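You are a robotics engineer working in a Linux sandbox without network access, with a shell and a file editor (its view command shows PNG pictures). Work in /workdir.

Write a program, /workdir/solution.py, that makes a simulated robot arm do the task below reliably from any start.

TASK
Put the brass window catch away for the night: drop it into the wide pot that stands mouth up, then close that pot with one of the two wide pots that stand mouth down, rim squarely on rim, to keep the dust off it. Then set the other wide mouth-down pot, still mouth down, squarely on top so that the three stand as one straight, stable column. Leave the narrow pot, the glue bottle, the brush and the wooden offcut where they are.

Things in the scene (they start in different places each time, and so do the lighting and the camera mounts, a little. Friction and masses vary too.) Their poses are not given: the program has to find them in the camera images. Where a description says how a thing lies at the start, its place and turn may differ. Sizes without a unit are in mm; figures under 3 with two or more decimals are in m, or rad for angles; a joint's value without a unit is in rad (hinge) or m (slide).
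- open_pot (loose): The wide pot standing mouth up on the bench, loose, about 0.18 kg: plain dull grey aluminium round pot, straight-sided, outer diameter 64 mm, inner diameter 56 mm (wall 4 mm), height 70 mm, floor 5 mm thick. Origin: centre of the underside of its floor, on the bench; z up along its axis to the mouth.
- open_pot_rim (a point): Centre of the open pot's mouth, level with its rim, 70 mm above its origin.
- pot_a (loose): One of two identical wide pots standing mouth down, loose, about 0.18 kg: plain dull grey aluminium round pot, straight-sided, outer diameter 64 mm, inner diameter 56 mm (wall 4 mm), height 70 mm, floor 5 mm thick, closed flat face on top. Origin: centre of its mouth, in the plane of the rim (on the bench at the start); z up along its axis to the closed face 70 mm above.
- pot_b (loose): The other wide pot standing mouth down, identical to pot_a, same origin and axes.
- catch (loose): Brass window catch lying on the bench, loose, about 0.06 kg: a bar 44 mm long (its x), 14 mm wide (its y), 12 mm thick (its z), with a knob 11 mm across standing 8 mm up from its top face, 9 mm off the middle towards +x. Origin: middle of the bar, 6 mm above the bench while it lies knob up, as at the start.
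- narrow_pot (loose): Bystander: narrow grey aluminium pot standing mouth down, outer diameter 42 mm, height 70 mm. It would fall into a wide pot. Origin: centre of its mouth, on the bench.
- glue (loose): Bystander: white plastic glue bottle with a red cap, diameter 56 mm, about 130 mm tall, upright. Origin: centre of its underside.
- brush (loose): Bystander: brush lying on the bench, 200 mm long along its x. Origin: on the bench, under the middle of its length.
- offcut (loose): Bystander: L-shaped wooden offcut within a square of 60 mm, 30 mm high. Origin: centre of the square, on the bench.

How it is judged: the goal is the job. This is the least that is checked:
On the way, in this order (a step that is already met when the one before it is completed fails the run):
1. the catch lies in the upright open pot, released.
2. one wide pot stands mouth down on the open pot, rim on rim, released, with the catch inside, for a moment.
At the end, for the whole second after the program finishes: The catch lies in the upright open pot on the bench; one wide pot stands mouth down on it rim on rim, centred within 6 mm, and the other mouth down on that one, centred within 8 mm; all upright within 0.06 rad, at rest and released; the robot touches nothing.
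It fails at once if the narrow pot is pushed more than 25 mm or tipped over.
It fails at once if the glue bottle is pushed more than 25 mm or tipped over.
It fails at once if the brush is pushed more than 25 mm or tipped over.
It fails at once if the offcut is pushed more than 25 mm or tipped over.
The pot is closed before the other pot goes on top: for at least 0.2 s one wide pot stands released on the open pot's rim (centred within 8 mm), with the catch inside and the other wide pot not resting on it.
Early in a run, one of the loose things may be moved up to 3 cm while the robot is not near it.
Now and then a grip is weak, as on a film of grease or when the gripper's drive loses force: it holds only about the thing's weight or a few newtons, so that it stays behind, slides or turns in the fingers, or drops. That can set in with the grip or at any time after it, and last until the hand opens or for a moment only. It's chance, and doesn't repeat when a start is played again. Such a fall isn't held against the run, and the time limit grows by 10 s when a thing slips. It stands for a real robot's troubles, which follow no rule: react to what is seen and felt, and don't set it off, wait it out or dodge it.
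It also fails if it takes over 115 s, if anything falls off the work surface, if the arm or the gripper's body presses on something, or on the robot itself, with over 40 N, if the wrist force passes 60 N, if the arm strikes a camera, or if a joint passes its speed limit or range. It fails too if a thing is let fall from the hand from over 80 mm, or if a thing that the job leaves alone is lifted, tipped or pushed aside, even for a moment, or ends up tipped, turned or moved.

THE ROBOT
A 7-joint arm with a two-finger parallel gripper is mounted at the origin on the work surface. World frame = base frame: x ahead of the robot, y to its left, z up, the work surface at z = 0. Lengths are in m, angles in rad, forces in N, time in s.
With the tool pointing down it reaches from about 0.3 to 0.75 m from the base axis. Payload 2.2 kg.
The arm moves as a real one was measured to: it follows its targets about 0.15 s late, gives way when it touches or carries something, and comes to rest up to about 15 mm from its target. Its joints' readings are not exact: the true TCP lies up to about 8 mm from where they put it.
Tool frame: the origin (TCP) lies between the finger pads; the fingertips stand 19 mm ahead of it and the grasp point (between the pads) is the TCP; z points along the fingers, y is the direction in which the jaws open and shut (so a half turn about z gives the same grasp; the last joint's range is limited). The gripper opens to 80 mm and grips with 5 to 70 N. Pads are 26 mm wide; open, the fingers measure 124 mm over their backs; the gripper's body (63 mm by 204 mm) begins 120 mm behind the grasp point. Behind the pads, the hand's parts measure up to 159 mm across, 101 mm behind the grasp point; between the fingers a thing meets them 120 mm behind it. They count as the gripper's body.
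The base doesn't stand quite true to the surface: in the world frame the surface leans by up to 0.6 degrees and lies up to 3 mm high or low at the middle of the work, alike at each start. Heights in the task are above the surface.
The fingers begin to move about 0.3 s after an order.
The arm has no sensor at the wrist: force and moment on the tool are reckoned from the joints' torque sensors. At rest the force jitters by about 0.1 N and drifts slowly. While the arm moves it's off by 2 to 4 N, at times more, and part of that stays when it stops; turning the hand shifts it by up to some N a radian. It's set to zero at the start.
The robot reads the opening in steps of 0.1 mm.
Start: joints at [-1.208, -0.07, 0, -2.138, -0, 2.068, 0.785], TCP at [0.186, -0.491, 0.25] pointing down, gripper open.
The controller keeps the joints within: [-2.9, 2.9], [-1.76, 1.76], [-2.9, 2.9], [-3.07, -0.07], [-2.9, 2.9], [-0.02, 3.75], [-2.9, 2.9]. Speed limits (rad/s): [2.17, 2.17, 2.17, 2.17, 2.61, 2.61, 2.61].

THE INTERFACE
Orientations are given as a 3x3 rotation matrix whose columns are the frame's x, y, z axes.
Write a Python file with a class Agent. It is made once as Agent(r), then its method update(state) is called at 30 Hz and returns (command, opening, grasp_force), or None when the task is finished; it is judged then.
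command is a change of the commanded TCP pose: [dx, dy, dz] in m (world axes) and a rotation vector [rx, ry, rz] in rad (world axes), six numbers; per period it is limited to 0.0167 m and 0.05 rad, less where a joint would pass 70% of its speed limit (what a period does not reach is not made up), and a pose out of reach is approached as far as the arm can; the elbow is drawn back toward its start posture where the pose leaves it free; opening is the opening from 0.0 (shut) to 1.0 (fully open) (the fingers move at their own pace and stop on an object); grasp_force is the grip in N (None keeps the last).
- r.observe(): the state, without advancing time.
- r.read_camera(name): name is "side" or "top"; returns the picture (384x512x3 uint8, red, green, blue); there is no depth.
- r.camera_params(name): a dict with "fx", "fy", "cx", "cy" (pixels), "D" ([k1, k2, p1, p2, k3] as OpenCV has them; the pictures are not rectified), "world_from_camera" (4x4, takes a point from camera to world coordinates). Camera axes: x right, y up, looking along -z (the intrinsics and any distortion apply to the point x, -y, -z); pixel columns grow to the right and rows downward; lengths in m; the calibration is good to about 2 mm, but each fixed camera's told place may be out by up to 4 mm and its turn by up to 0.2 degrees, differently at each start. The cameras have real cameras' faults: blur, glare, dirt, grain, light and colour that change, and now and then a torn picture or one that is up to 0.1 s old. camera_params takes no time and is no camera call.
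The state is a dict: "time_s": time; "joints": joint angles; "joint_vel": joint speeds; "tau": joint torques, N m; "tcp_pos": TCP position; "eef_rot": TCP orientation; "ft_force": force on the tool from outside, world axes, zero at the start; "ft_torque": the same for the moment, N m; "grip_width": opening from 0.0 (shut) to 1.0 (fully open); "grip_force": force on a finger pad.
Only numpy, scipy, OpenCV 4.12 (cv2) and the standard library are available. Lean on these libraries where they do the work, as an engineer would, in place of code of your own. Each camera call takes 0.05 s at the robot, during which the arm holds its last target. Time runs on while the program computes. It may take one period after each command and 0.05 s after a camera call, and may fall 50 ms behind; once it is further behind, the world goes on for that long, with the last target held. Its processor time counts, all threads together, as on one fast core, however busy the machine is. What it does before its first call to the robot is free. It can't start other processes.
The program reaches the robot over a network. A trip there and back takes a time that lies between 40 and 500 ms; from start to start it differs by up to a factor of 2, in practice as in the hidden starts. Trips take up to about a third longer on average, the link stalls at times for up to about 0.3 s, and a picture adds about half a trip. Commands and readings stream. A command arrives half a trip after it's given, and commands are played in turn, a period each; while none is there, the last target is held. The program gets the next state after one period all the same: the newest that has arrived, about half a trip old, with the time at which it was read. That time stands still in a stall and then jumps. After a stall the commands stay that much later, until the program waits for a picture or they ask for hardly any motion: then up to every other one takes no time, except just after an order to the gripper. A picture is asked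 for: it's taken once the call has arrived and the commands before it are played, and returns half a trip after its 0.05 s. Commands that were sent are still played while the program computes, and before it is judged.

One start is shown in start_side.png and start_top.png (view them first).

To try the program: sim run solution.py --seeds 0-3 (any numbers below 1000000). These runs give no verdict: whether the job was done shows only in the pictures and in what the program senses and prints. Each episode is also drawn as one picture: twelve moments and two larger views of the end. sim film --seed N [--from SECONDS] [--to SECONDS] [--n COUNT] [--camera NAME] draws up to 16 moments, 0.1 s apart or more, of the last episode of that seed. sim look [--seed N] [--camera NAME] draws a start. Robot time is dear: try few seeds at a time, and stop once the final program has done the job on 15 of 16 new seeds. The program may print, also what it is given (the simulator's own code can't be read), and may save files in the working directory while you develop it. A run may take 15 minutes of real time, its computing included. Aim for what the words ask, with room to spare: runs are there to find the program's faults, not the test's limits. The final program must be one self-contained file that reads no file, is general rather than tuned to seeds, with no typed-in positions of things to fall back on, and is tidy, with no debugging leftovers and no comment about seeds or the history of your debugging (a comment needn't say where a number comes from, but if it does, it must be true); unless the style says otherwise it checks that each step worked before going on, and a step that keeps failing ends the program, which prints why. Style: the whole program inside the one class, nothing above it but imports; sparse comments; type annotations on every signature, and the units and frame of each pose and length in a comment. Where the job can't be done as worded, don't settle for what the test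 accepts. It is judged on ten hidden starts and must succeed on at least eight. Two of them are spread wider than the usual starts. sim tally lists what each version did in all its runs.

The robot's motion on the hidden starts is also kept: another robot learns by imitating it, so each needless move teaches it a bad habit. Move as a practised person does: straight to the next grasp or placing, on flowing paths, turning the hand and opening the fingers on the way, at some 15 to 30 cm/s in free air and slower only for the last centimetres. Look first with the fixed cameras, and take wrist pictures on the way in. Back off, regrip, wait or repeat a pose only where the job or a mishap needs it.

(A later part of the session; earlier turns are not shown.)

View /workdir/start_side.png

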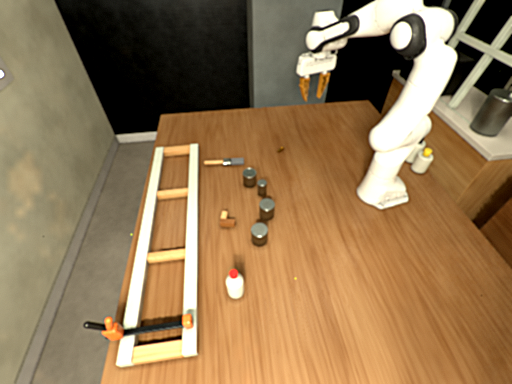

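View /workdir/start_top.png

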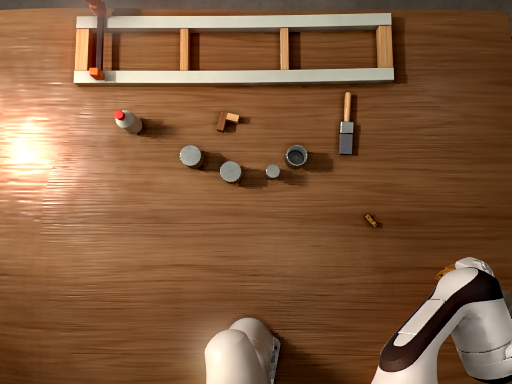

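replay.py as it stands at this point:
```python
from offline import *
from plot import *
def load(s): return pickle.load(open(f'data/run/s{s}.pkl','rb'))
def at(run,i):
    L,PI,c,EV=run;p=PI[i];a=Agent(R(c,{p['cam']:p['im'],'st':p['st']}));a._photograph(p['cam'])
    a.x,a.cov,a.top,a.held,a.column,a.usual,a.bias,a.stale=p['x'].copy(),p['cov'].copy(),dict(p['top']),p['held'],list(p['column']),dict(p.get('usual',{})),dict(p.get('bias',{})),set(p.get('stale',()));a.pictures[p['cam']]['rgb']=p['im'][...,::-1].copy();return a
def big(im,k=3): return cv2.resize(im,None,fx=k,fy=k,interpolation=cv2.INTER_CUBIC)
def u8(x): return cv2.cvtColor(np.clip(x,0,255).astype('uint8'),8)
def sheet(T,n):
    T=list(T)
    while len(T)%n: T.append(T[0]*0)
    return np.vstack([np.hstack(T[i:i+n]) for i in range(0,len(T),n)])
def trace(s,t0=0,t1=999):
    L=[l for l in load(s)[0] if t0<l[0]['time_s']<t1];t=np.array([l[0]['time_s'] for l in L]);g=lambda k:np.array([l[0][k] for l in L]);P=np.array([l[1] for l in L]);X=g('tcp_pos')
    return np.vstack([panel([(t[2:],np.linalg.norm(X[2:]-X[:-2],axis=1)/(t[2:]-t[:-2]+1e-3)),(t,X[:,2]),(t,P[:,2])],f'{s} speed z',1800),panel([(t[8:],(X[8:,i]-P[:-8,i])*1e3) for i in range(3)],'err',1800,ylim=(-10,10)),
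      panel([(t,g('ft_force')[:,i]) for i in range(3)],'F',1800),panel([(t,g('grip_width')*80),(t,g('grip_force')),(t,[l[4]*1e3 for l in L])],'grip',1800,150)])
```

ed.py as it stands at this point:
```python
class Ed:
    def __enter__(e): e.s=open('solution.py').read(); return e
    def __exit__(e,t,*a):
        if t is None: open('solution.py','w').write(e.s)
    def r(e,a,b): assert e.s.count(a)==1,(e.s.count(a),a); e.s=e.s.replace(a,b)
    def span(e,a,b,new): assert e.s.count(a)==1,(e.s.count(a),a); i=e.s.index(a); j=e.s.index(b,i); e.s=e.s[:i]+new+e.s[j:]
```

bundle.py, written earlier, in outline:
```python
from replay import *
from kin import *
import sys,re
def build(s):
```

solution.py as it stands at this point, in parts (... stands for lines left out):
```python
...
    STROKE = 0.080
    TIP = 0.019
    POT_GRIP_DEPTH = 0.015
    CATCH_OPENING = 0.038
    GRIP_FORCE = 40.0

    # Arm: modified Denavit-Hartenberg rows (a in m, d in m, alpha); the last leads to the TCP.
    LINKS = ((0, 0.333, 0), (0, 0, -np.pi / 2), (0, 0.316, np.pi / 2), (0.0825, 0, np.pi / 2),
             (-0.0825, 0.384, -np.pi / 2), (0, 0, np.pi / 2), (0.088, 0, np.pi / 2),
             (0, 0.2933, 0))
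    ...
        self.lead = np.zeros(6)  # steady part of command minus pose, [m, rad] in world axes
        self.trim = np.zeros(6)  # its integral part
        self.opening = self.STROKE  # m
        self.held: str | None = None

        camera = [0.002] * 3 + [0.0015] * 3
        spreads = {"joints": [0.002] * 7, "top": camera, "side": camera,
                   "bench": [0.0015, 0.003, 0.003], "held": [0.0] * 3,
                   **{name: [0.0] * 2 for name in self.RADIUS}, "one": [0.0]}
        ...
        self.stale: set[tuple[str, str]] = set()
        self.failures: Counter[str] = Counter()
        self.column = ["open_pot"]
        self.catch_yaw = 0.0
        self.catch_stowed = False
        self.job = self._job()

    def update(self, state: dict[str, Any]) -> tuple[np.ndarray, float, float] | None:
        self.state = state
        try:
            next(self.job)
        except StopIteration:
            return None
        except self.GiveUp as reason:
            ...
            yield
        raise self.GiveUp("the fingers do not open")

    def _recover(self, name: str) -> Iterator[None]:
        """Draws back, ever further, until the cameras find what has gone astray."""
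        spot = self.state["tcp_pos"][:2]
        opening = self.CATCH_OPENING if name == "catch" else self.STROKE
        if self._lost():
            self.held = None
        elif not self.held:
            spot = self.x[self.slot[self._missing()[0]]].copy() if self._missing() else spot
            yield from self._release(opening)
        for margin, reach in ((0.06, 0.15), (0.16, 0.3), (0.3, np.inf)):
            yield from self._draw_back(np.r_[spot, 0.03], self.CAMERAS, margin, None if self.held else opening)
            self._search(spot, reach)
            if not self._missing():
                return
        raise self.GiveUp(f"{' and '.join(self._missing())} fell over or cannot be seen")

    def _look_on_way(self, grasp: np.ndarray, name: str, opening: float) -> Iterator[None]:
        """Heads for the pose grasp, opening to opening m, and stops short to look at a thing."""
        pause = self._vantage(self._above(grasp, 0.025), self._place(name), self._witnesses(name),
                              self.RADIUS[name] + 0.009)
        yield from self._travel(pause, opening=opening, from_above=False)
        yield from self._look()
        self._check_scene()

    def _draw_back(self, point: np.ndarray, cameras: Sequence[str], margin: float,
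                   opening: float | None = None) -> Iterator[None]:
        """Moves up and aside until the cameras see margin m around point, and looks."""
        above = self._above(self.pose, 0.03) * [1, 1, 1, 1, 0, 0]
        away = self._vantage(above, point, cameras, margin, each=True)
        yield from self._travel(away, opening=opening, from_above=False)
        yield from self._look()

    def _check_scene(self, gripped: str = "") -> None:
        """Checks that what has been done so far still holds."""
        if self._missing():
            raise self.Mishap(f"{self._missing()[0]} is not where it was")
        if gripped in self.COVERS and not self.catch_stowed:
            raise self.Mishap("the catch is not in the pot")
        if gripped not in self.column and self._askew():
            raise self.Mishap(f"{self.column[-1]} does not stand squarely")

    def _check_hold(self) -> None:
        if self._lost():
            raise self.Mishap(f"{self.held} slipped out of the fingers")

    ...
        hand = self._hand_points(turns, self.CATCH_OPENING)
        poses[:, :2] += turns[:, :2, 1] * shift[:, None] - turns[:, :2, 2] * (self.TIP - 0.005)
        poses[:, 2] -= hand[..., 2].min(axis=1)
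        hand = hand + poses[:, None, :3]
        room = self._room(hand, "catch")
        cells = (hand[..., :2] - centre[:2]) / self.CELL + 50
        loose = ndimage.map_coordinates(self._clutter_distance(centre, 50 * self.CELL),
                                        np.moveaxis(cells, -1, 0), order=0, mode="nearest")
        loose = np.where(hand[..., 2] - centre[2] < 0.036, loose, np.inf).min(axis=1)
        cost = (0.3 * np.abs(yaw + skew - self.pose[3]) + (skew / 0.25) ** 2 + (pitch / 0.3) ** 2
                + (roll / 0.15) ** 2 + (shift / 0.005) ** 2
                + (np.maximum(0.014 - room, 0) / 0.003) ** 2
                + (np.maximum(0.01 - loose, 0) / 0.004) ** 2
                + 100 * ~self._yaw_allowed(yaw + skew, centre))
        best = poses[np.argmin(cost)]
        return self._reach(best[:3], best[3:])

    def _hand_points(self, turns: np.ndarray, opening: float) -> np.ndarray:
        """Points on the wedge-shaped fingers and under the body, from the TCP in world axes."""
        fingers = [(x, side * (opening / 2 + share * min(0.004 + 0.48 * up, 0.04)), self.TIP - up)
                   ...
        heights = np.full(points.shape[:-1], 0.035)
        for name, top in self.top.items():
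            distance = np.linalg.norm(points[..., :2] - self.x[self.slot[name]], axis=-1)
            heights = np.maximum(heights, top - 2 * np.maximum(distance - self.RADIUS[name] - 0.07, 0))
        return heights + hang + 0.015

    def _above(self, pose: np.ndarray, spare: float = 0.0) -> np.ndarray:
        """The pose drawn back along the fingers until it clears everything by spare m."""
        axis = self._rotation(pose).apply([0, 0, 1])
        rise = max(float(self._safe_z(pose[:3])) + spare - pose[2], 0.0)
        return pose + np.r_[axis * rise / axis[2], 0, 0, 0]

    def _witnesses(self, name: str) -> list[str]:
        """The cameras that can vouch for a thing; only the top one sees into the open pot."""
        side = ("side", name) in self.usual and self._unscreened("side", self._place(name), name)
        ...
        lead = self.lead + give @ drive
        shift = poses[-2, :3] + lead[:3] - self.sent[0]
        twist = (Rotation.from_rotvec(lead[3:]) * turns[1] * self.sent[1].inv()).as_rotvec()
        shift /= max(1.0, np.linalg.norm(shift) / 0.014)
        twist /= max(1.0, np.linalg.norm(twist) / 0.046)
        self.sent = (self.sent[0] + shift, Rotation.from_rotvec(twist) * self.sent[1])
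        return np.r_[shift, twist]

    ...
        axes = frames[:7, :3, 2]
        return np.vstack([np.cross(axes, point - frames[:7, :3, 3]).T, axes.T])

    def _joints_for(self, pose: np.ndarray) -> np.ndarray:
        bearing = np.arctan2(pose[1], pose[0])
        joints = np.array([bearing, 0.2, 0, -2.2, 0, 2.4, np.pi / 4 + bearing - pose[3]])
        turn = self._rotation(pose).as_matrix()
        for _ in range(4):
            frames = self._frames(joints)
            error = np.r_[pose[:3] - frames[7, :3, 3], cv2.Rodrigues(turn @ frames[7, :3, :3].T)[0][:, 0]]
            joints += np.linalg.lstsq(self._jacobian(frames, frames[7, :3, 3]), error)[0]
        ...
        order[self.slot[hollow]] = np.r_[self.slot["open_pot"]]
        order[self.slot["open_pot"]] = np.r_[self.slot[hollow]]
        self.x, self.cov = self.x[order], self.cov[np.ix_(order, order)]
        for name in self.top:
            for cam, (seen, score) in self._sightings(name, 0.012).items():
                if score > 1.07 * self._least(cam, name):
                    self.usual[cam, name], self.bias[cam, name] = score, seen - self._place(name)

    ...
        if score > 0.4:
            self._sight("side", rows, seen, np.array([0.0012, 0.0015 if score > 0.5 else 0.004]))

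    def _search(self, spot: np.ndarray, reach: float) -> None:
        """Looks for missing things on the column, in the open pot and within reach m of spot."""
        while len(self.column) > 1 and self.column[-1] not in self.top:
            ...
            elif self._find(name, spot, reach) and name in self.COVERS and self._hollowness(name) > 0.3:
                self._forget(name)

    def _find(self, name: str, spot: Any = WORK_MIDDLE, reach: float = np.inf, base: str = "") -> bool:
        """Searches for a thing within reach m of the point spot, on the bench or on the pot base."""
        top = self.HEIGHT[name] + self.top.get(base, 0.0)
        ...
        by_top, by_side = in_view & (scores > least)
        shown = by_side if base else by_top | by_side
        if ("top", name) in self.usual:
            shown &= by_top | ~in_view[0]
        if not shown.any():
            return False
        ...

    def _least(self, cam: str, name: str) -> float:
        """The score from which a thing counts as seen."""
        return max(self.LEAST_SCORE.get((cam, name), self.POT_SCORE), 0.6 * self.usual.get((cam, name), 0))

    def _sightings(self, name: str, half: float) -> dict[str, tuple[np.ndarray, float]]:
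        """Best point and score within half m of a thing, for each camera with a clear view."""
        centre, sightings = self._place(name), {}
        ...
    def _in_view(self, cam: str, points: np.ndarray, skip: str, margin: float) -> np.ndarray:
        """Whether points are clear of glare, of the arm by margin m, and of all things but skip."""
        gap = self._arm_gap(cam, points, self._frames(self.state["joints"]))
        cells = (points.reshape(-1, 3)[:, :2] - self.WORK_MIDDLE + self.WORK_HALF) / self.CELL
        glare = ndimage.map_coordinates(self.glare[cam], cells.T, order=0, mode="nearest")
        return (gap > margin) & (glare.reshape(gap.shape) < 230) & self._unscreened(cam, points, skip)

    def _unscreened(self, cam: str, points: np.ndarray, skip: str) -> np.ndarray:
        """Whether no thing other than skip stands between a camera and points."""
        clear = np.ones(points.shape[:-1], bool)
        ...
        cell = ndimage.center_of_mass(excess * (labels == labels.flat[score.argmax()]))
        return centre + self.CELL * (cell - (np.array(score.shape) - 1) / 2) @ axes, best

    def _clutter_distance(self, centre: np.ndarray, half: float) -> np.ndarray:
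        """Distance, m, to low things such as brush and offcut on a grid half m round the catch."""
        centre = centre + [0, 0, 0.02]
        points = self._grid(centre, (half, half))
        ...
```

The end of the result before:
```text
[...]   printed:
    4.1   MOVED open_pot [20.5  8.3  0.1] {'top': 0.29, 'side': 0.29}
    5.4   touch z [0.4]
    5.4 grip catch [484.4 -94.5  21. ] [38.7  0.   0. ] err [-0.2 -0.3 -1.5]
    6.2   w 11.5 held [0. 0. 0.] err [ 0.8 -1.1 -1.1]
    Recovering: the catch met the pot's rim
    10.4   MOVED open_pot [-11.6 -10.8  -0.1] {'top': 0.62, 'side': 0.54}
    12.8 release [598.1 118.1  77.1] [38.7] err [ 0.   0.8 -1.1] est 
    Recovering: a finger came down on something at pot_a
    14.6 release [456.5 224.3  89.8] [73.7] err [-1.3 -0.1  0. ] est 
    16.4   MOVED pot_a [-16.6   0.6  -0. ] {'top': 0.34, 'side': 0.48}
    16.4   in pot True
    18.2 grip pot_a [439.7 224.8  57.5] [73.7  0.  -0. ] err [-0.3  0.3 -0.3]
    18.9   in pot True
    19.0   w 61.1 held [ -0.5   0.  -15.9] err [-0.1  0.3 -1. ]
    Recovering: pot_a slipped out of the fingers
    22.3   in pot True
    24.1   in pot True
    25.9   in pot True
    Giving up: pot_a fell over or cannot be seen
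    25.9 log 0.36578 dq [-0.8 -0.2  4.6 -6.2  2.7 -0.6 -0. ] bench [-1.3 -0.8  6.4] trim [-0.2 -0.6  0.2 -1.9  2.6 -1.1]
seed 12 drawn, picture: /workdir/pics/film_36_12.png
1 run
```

View /workdir/pics/film_35_10.png

View /workdir/pics/film_36_12.png

```bash
cd /workdir; python3 - <<'E'
from replay import *
T=[]
for s,ii in ((10,(-12,-11,-10,-9,-2,-1)),(12,(-6,-5,-4,-3,-2,-1))):
    PI=pickle.load(open(f'data/run/f{s}.pkl','rb'))[1];T+=[PI[i]['im'][...,::-1] for i in ii]
cv2.imwrite('/tmp/a.png',sheet(T,4));cv2.imwrite('/tmp/b.png',trace(11,13,23))
E
```

View /tmp/a.png

View /tmp/b.png

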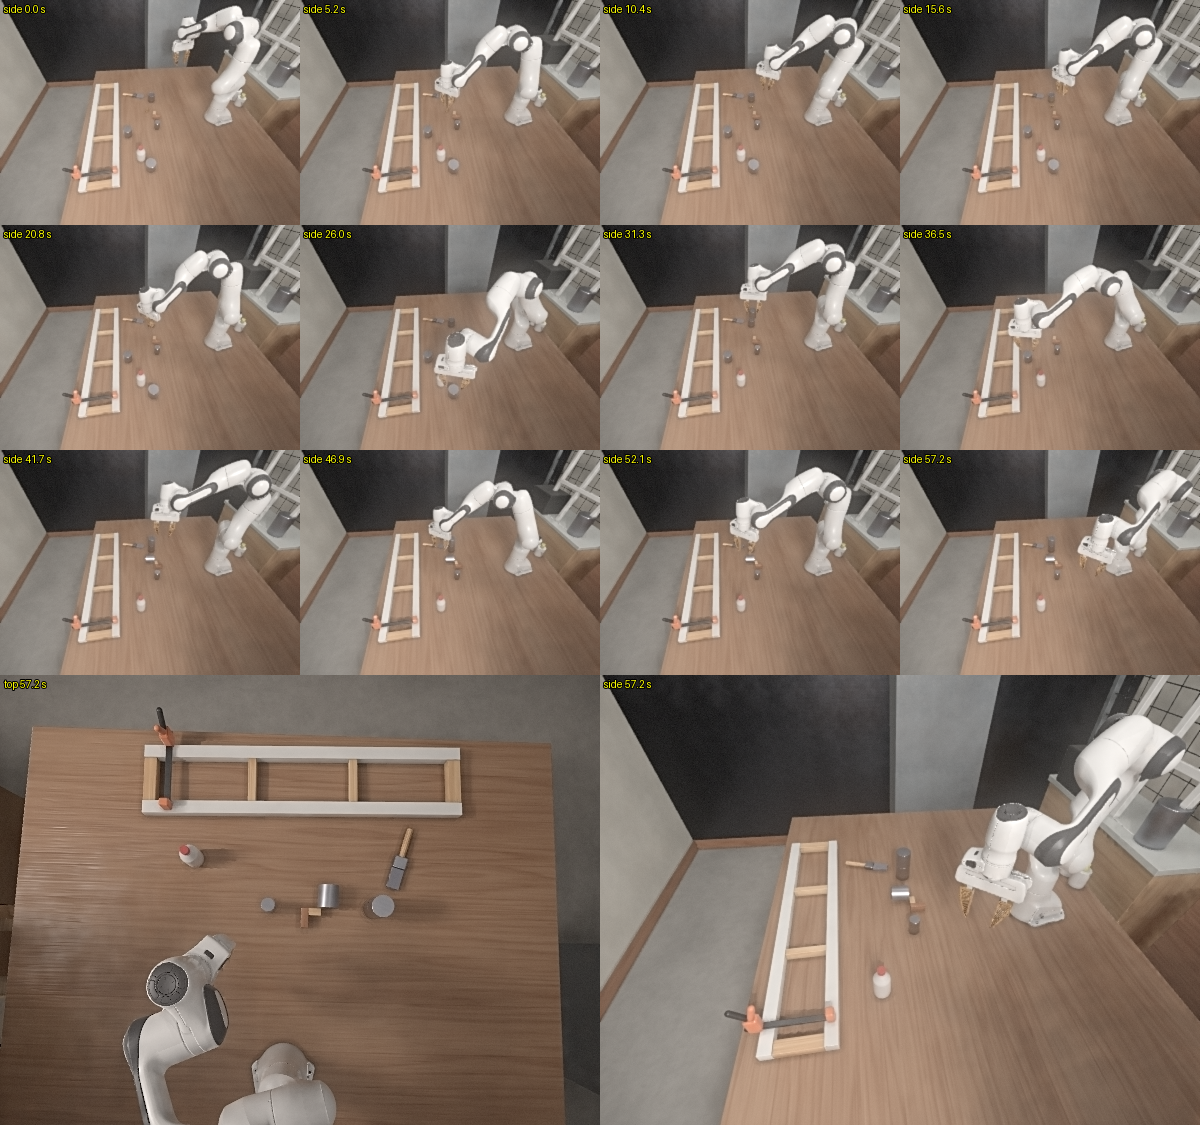

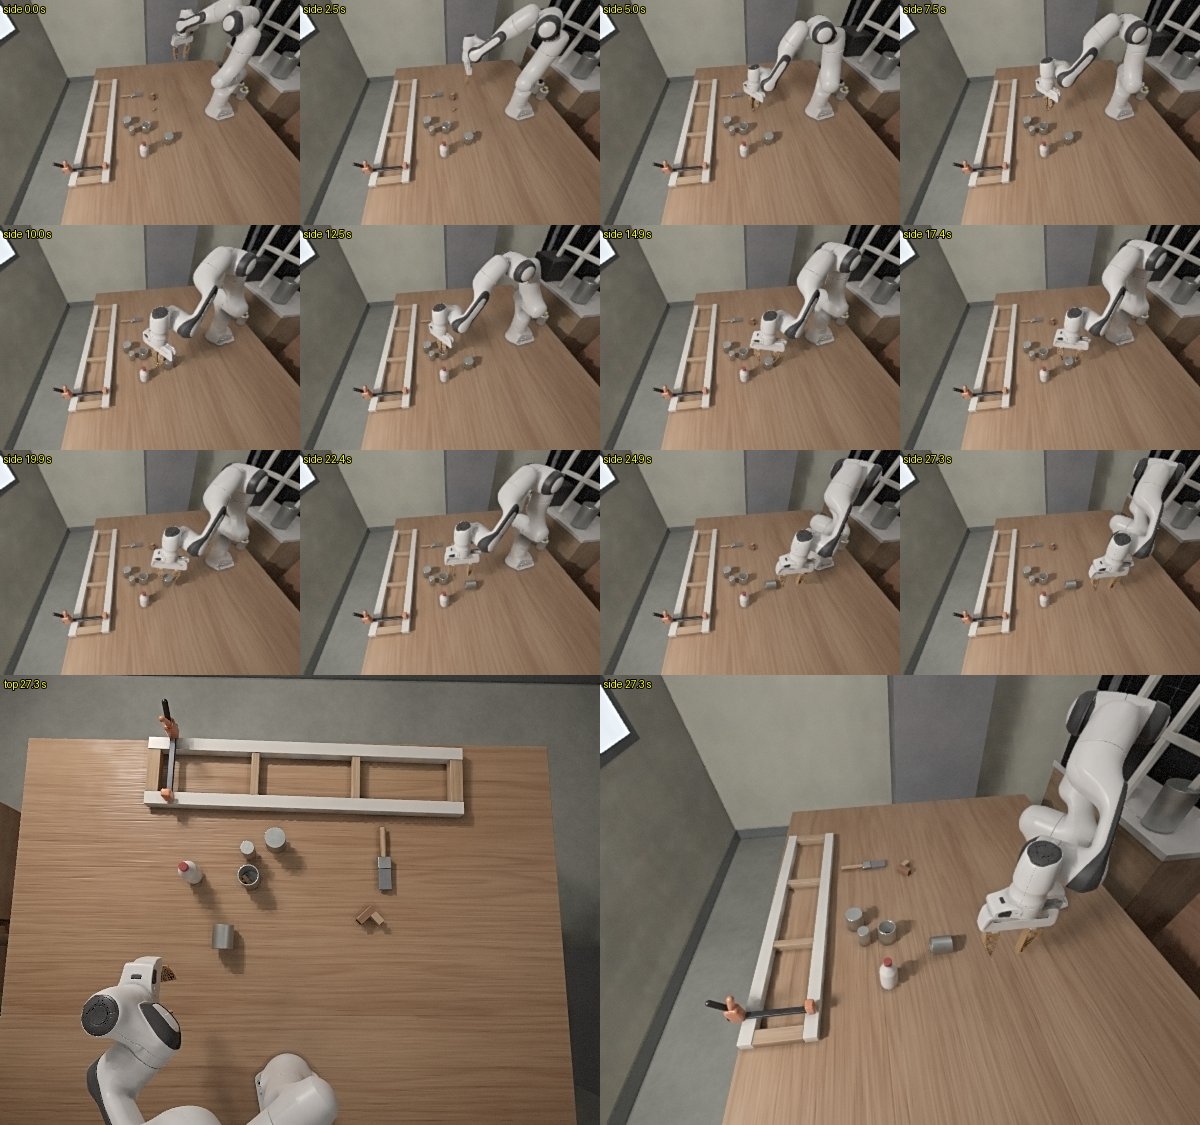

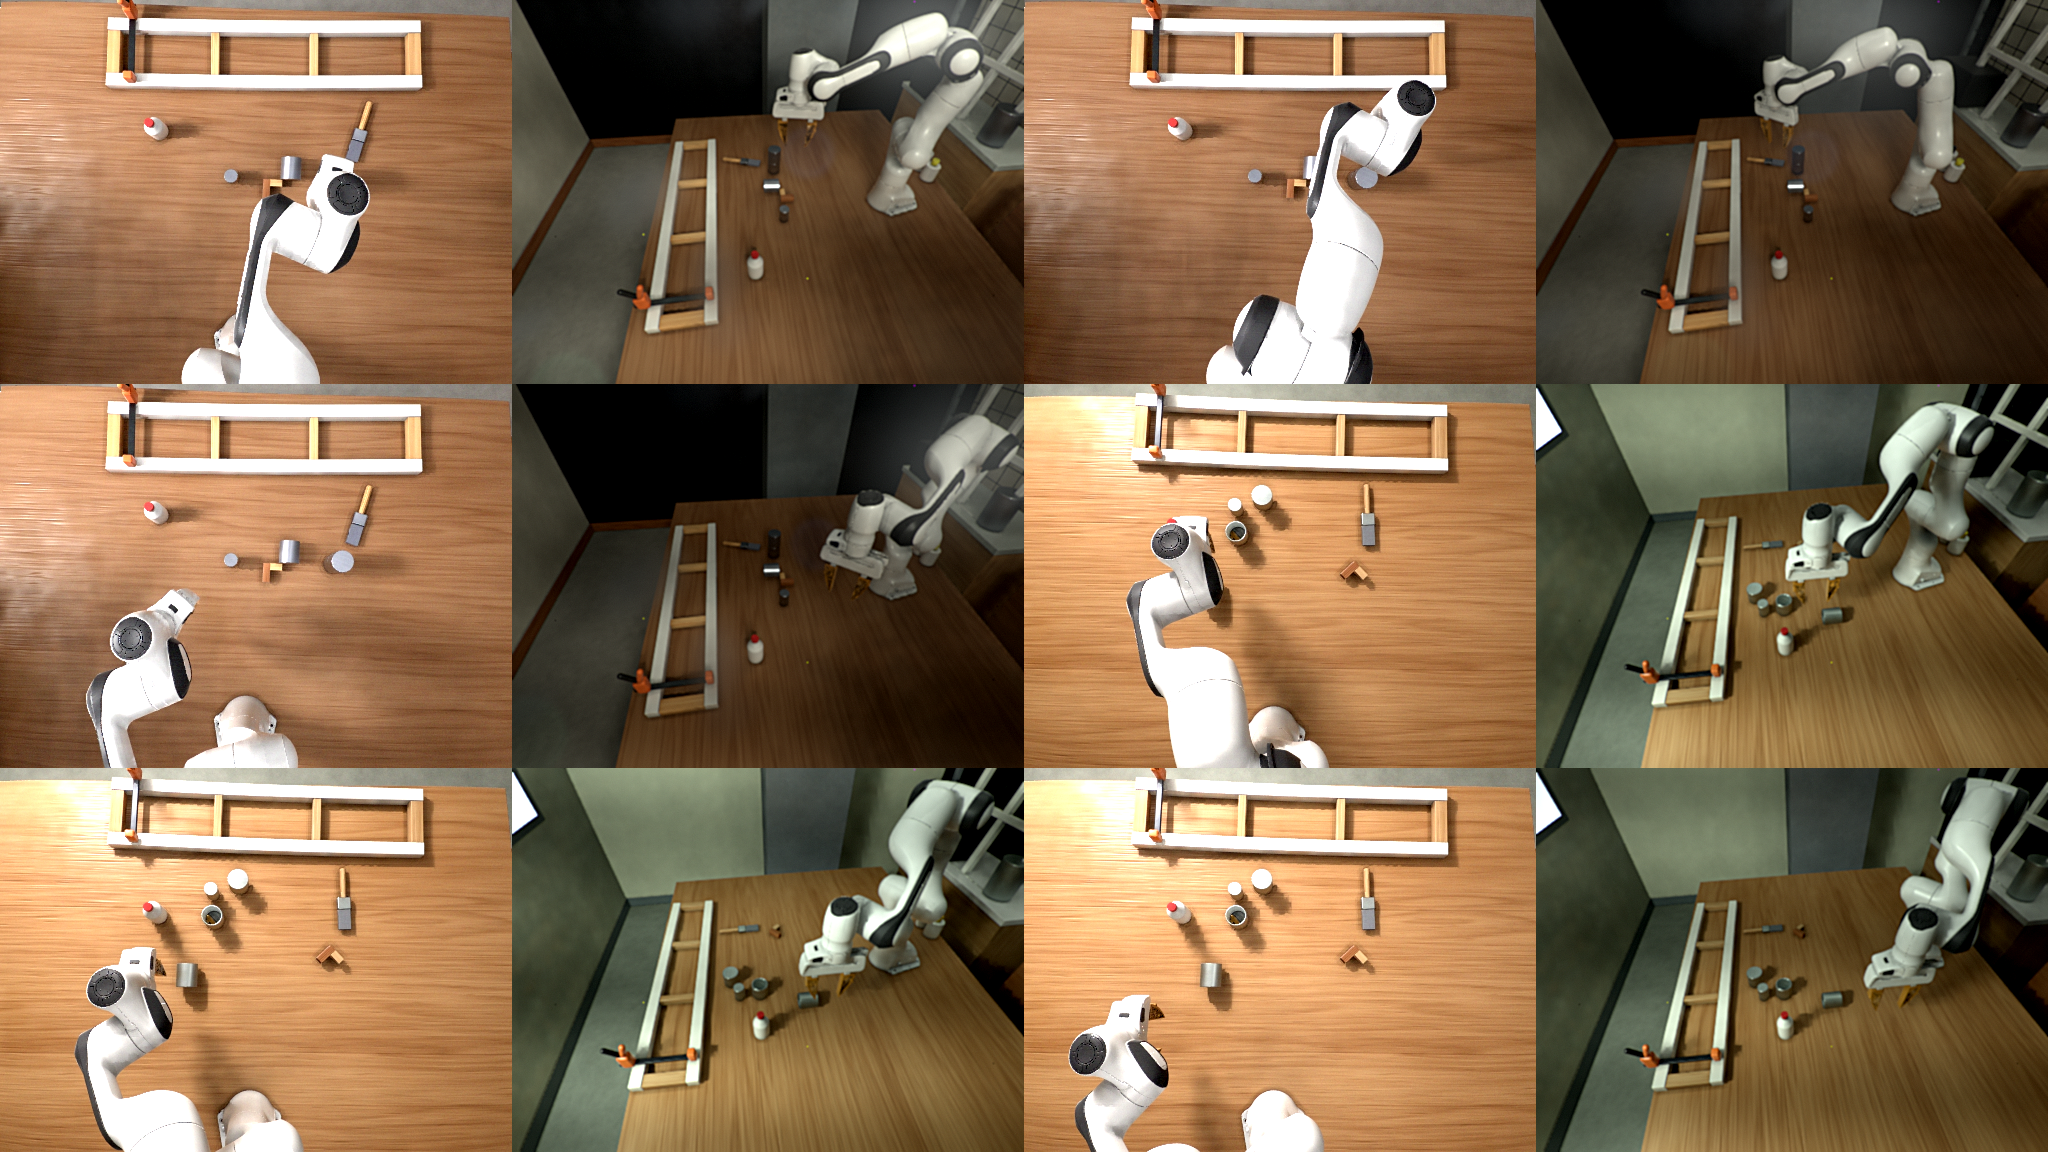

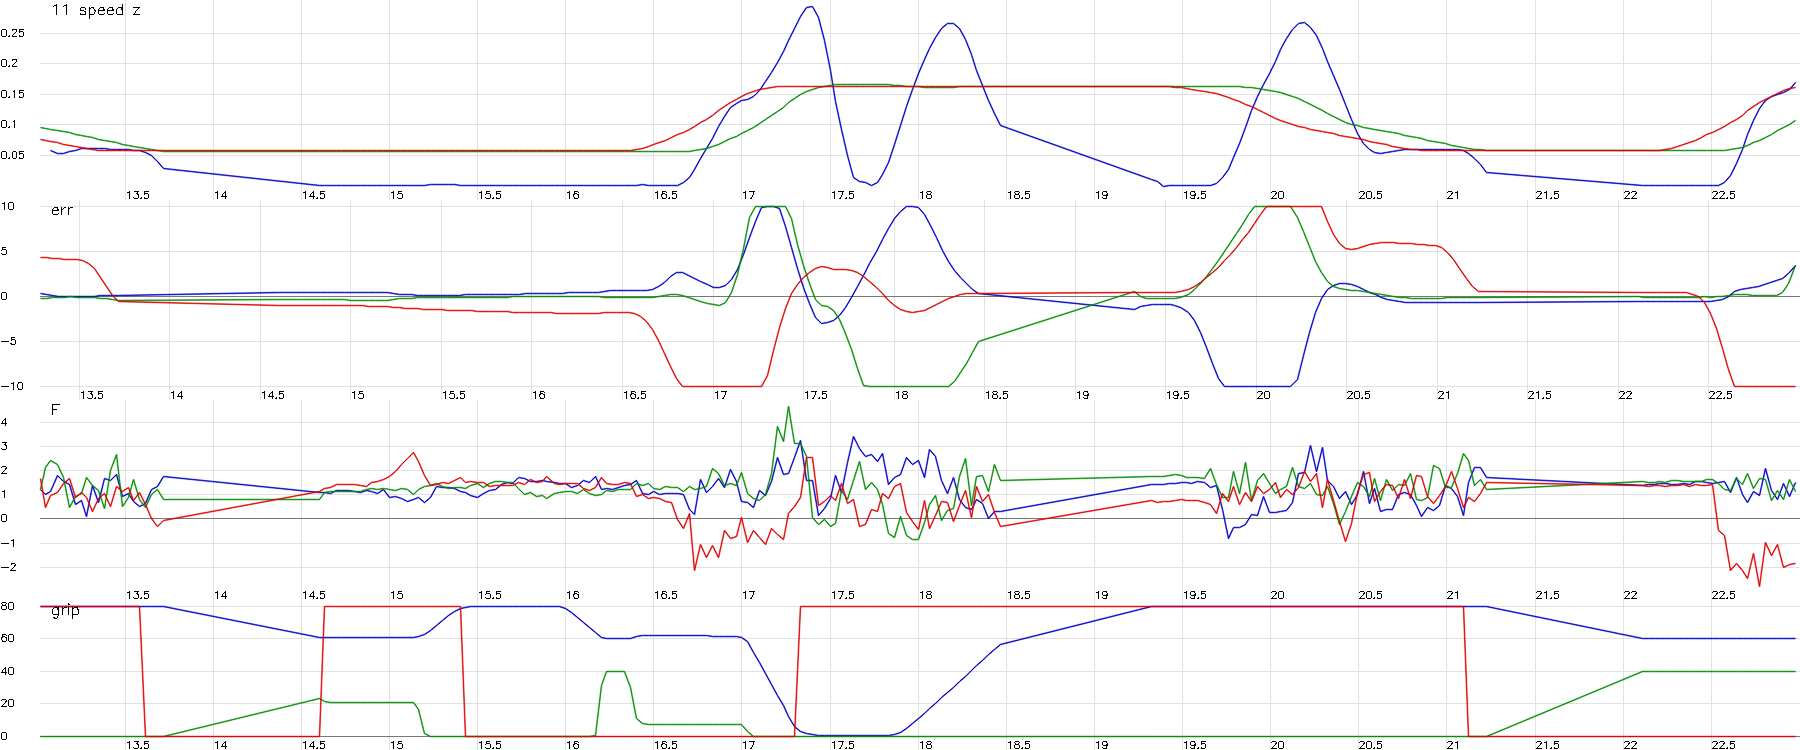

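```bash
cd /workdir; python3 - <<'E'
from ed import Ed
with Ed() as e:
    e.r("        self.state = state\n        try:","        self.state = state\n        if not self._lost():\n            self.spot = state[\"tcp_pos\"][:2]\n        try:")
    e.r("        self.held: str | None = None\n","""        self.held: str | None = None
        self.spot = self.pose[:2]  # where the hand was before it lost anything
        self.sweep = self.HAND_SWEEP
""")
    e.r("        self.catch_yaw = 0.0\n","""        self.home: dict[str, np.ndarray] = {}  # where each pot was taken from the bench
        self.mouth_yaw: float | None = None  # which way the mouth of a pot that was laid down faces
        self.catch_yaw = 0.0
""")
    e.r("    CATCH_OPENING = 0.038\n    GRIP_FORCE = 40.0\n","""    CATCH_OPENING = 0.038
    GRIP_FORCE = 40.0  # N
    # How far, m, low parts of the hand reach sideways from the TCP, upright and when leaning far.
    HAND_SWEEP, LEANING_SWEEP = 0.07, 0.35
""")
    e.span("    def _recover(","    def _look_on_way",'''    def _recover(self, name: str) -> Iterator[None]:
        """Draws back, ever further, until the cameras find what has gone astray."""
        spot = self.spot
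        opening = self.CATCH_OPENING if name == "catch" else self.STROKE
        if self._lost():
            self.held = None
        elif not self.held:
            spot = self.x[self.slot[self._missing()[0]]].copy() if self._missing() else spot
            yield from self._release(opening)
        for margin, reach in ((0.06, 0.15), (0.16, 0.3), (0.3, np.inf)):
            yield from self._draw_back(np.r_[spot, 0.03], self.CAMERAS, margin,
                                       None if self.held else opening)
            self.sweep = self.HAND_SWEEP
            if upset := self._search(spot, reach):
                yield from self._turn_over(*upset)
                yield from self._recover(name)
            if not self._missing():
                return
        raise self.GiveUp(f"{' and '.join(self._missing())} cannot be found")

    def _turn_over(self, name: str, headings: np.ndarray) -> Iterator[None]:
        """Tips an upset pot onto its side or end that faces one of headings, where it first stood."""
        self.failures["upset"] += 1
        if self.failures["upset"] == self.TRIES:
            raise self.GiveUp(f"{name} has fallen over and will not stand mouth down again")
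        print(f"Turning over: {name} does not stand mouth down")
        grasp, rest, heading = self._turning_poses(name, headings)
        self.mouth_yaw = heading if self.top[name] == self.POT_HEIGHT else None
        self.sweep = self.LEANING_SWEEP
        self._forget(name)
        if (yield from self._travel(grasp, feel=0.05)):
            raise self.Mishap(f"a finger came down on something at {name}")
        yield from self._squeeze(name)
        self.held = name
        try:
            yield from self._travel(rest, touch=0.01)
        except self.Mishap as mishap:
            raise mishap if self._lost() else self.GiveUp(f"{mishap} while turning {name}") from None
        self.x[self.slot[name]] = self.home[name]
        yield from self._release(self.STROKE)
        yield from self._wait(0.3)

''')
    e.r("        for name in self.top:\n            for cam, (seen","        for name in self.top:\n            self.home[name] = self.x[self.slot[name]].copy()\n            for cam, (seen")
    e.r("# where each pot was taken from the bench","# where each thing stood at the start")
    e.span("    def _search(","    def _find(",'''    def _search(self, spot: np.ndarray, reach: float) -> tuple[str, np.ndarray] | None:
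        """Looks for missing things on the column, in the open pot and within reach m of spot.

        For a pot that is not mouth down it returns the headings along which to turn it over.
        """
        while len(self.column) > 1 and self.column[-1] not in self.top:
            self.column.pop()
            self._track(self.column[-1])
        for name in self._missing():
            base = self.column[-1]
            if name == "catch" and self._catch_in_pot():
                self.catch_stowed = True
            elif name not in self.COVERS:
                self._find(name, spot, reach)
            elif base not in self.top:
                break
            elif self._find(name, self._place(base), 0.03, base):
                self.column.append(name)
            elif self._find(name, spot, reach):
                if self._hollowness(name) > 0.2:
                    return name, np.arange(8) * np.pi / 4
            elif (axis := self._find_lying(name)) is not None:
                ends = np.array([axis, axis + np.pi])
                return name, ends if self.mouth_yaw is None else ends[np.cos(ends - self.mouth_yaw) > 0]
        return None

    def _find_lying(self, name: str) -> float | None:
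        """Finds a pot on its side as a broad grey patch, and its axis' yaw from its shading."""
        radius = self.RADIUS[name]
        centre = np.r_[self.WORK_MIDDLE, radius]
        grey = self._view("top", "grey", centre, self.WORK_HALF)
        patch = grey > np.mean(np.percentile(grey, (30, 99)))
        depth = self.CELL * cv2.distanceTransform(np.uint8(np.pad(patch, 1)), cv2.DIST_L2, 5)[1:-1, 1:-1]
        points = self._grid(centre, self.WORK_HALF)
        cores = points[depth > 0.026]
        cores = cores[self._in_view("top", cores, name, 0.045) & (self._room(cores[:, None], name) > 0.025)]
        if not len(cores):
            return None
        core = cores[np.argmin(cdist(cores, cores).sum(axis=0))]
        centre = points[patch & (np.linalg.norm(points - core, axis=-1) < 0.05)].mean(axis=0)
        self._put(name, centre, 2 * radius)
        slopes = np.reshape(np.gradient(self._view("top", "dark", centre, (0.02, 0.02))), (2, -1))
        x, y = np.linalg.eigh(slopes @ slopes.T)[1][:, 0]
        return float(np.arctan2(y, x))

''')
    e.r("shown &= by_top | ~in_view[0]",'shown &= by_top | self._dazzled("top", points)')
    e.span("        cells = (points.reshape","    def _unscreened",'''        return (gap > margin) & ~self._dazzled(cam, points) & self._unscreened(cam, points, skip)

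    def _dazzled(self, cam: str, points: np.ndarray) -> np.ndarray:
        """Whether the bench round points, where the arm does not cover it, is burnt out."""
        cells = (points.reshape(-1, 3)[:, :2] - self.WORK_MIDDLE + self.WORK_HALF) / self.CELL
        glare = ndimage.map_coordinates(self.glare[cam], cells.T, order=0, mode="nearest")
        gap = self._arm_gap(cam, points, self._frames(self.state["joints"]))
        return (glare.reshape(gap.shape) > 230) & (gap > 0.015)

''')
    e.span("        return max(self.LEAST_SCORE.get","    def _sightings",'''        usual = self.usual.get((cam, name), 0.0)
        if (cam, name) in self.LEAST_SCORE:
            return max(self.LEAST_SCORE[cam, name], 0.6 * usual)
        return max(self.POT_SCORE, 0.77 * usual * (cam == "top"))

''')
    e.span("        hand = hand + poses[:, None, :3]\n","        best = poses",'''        cost = (0.3 * np.abs(yaw + skew - self.pose[3]) + (skew / 0.25) ** 2 + (pitch / 0.3) ** 2
                + (roll / 0.15) ** 2 + (shift / 0.005) ** 2 + 100 * ~self._yaw_allowed(yaw + skew, centre)
                + self._crowding(hand + poses[:, None, :3], "catch", centre, 0.029))
''')
    e.r("    def _hand_points(",'''    def _turning_poses(self, name: str, headings: np.ndarray) -> tuple[np.ndarray, np.ndarray, float]:
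        """Poses to take an upset pot and to rest it past its balance, and the heading it ends with."""
        options = np.array(list(product(headings, range(-3, 3), np.linspace(0.25, 1.05, 5),
                                        np.arange(-2, 3) * np.pi / 4)))
        options = options[self._yaw_allowed(options[:, 0] + np.pi * options[:, 1], self._place(name))]
        heading, half_turns, lean, swing = options.T
        yaw, sign = heading + np.pi * half_turns, (-1) ** half_turns
        cost, stages = 0.3 * np.abs(yaw - self.pose[3]) + np.abs(swing), []
        for spot, height, yaws, pitches in ((self.x[self.slot[name]], 0.035, yaw, -sign * lean),
                                            (self.home[name], 0.042, yaw + swing, sign * (1.35 - lean))):
            poses = np.c_[np.tile([*spot, height], (len(yaws), 1)), yaws, pitches, np.zeros(len(yaws))]
            distinct, index = np.unique(poses.round(4), axis=0, return_inverse=True)
            hand = self._hand_points(self._rotation(distinct).as_matrix(), self.STROKE)
            crowding = self._crowding(hand + poses[0, :3], name, np.r_[spot, 0], 0.05)
            cost = cost + (crowding + [self._strain(pose) for pose in distinct])[index] + 3 * pitches ** 2
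            stages.append(poses)
        best = np.argmin(cost)
        if cost[best] > 60:
            raise self.GiveUp(f"{name} has fallen where it cannot be turned over")
        grasp, rest = (self._reach(poses[best, :3], poses[best, 3:]) for poses in stages)
        return grasp, rest, float(heading[best] + swing[best])

    def _strain(self, pose: np.ndarray) -> float:
        """A cost for a pose that stretches or folds the arm, or brings the wrist close to things."""
        joints = self._joints_for(pose, 7)
        frames = self._frames(joints)
        easy = np.clip(joints[3:], (-2.75, -1.7, 0.9, -2.5), (-1.0, 1.7, 2.9, 2.5))
        wrist = np.linspace(frames[6, :3] @ [0, 0, 0.1, 1], frames[6, :3] @ [0, 0, -0.05, 1], 4)
        room = min(float(self._room(wrist, "")), frames[5, 2, 3] - 0.07)
        return float(np.sum(((joints[3:] - easy) / 0.03) ** 2) + (max(0.07 - room, 0) / 0.003) ** 2
                     + 1e4 * np.linalg.norm(frames[7, :3, 3] - pose[:3]))

    def _crowding(self, hands: np.ndarray, name: str, foot: np.ndarray, size: float) -> np.ndarray:
        """A cost for each set of hand points near the neighbours of a thing, size m round foot."""
        half = 0.1
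        centre = foot + [0, 0, 0.02]
        points = self._grid(centre, (half, half))
        # Low things, such as the brush and the offcut, show as patches unlike the bench.
        odd = self._view("top", "odd", centre, (half, half)) > 0.5
        odd &= np.linalg.norm(points - centre, axis=-1) > size
        odd[odd] = self._in_view("top", points[odd], name, 0.01)
        odd = ndimage.binary_opening(odd, np.ones((5, 5)))
        distance = self.CELL * cv2.distanceTransform(np.uint8(~odd), cv2.DIST_L2, 5)
        cells = np.moveaxis(hands[..., :2] - foot[:2] + half, -1, 0) / self.CELL
        low = ndimage.map_coordinates(distance, cells, order=0, mode="nearest")
        low = np.where(hands[..., 2] - foot[2] < 0.036, low, np.inf).min(axis=1)
        return ((np.maximum(0.014 - self._room(hands, name), 0) / 0.003) ** 2
                + (np.maximum(0.01 - low, 0) / 0.004) ** 2)

    def _hand_points(''')
    e.s=e.s[:e.s.index("\n    def _clutter_distance")]
    e.r("def _joints_for(self, pose: np.ndarray)","def _joints_for(self, pose: np.ndarray, rounds: int = 4)");e.r("        for _ in range(4):\n            frames","        for _ in range(rounds):\n            frames")
    e.r("self.RADIUS[name] - 0.07, 0))","self.RADIUS[name] - self.sweep, 0))")
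    e.span('''        """The pose drawn back along''',"    def _witnesses",'''        """The pose raised until it clears everything by spare m."""
        return np.r_[pose[:2], max(float(self._safe_z(pose[:3])) + spare, pose[2]), pose[3:]]

''')
    e.r("""        shift /= max(1.0, np.linalg.norm(shift) / 0.014)
        twist /= max(1.0, np.linalg.norm(twist) / 0.046)
""","""        # The controller drops what exceeds its limits, so that part is kept for later periods.
        shift /= max(1.0, np.linalg.norm(shift) / 0.014)
        twist /= max(1.0, np.linalg.norm(twist) / 0.046)
        haste = max(1.0, np.abs(inverse @ np.r_[shift, twist]).max() / 0.047)
        shift, twist = shift / haste, twist / haste
""")
E
sed -i '/_clutter_distance/d' offline.py
python3 - <<'E'
from replay import *
T=[]
for s,ii in ((10,(-12,-2)),(12,(-4,-2))):
    run=pickle.load(open(f'data/run/f{s}.pkl','rb'))
    for i in ii:
        a=at(run,i);b=at(run,i+1);a.pictures.update(b.pictures);a.glare.update(b.glare);z=at(run,2);a.home={n:z.x[z.slot[n]] for n in a.RADIUS};a.catch_stowed=True
        u=a._search(np.zeros(2),np.inf);t=time.time();g=a._turning_poses(*u);print(u,a._place(u[0])*1e3,g,time.time()-t,a._joints_for(g[0],8),a._joints_for(g[1],8),a._sightings(u[0],.01))
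        t=time.time();a._turning_poses(u[0],np.arange(8)*np.pi/4);print(time.time()-t)
        im=big(a._view('top','rgb',a._place(u[0])-[0,0,.032],(.07,.07)),4);d=np.array([np.sin(u[1][0]),np.cos(u[1][0])]);cv2.line(im,(142-70*d).astype(int),(142+70*d).astype(int),(0,255,0));T.append(im)
cv2.imwrite('/tmp/a.png',sheet(T,4))
import bundle as B
B.D.pop(76);b=dict(B.base,dq=.0007,Sdq=.0035,topr=.0015,sider=.0015,topt=.002,sidet=.002);e0=B.solve(b)
for k,v in dict(Scap=.005,Sflex=1e-4,Sback=.001,Sscale=.003,topf=.003,sidef=.003,Stopf=.003,Ssidef=.003,Sheldb=.003,Ssideb=.002,Stip=.002,dq=.002).items(): print(k,round(B.solve({**b,k:v})-e0,1),end='; ')
import io,contextlib
for x in ({},dict(Scap=.005),dict(Sflex=1e-4),dict(Stip=.002)):
    f=io.StringIO()
    with contextlib.redirect_stdout(f): B.solve({**b,**x},True)
    print();print('\n'.join(l for l in f.getvalue().splitlines() if "'dq'" not in l))
E
```

View /tmp/a.png

```text
('pot_a', array([3.1 , 6.24])) [ 516.2  -127.56   61.6 ] (array([ 0.52, -0.13,  0.04,  3.1 , -0.65,  0.  ]), array([0.71, 0.1 , 0.05, 2.32, 0.7 , 0.  ]), 2.315871797005994) 0.1314101219177246 [-0.21  0.8   0.02 -1.43 -0.1   1.59 -2.47] [ 0.6   0.67 -0.35 -1.83 -0.88  2.58 -0.44] {'top': (array([ 0.52, -0.13,  0.06]), 0.48326367139816284), 'side': (array([ 0.51, -0.12,  0.06]), 0.3632434606552124)}
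0.20806670188903809
('pot_a', array([3.1 , 6.25])) [ 516.92 -121.91   61.8 ] (array([ 0.52, -0.12,  0.04, -0.04,  0.85,  0.  ]), array([ 0.71,  0.1 ,  0.04, -0.82, -0.5 ,  0.  ]), 2.3181446413205693) 0.12778353691101074 [-0.19  1.07  0.03 -1.01 -0.13  1.24  0.67] [ 0.42  0.64 -0.2  -1.8  -0.63  2.57  2.4 ] {'top': (array([ 0.52, -0.12,  0.06]), 0.49965324997901917), 'side': (array([ 0.52, -0.12,  0.06]), 0.3336540460586548)}
0.20217251777648926
Traceback (most recent call last):
  File "<stdin>", line 7, in <module>
TypeError: solution.Agent._turning_poses() argument after * must be an iterable, not NoneType
```

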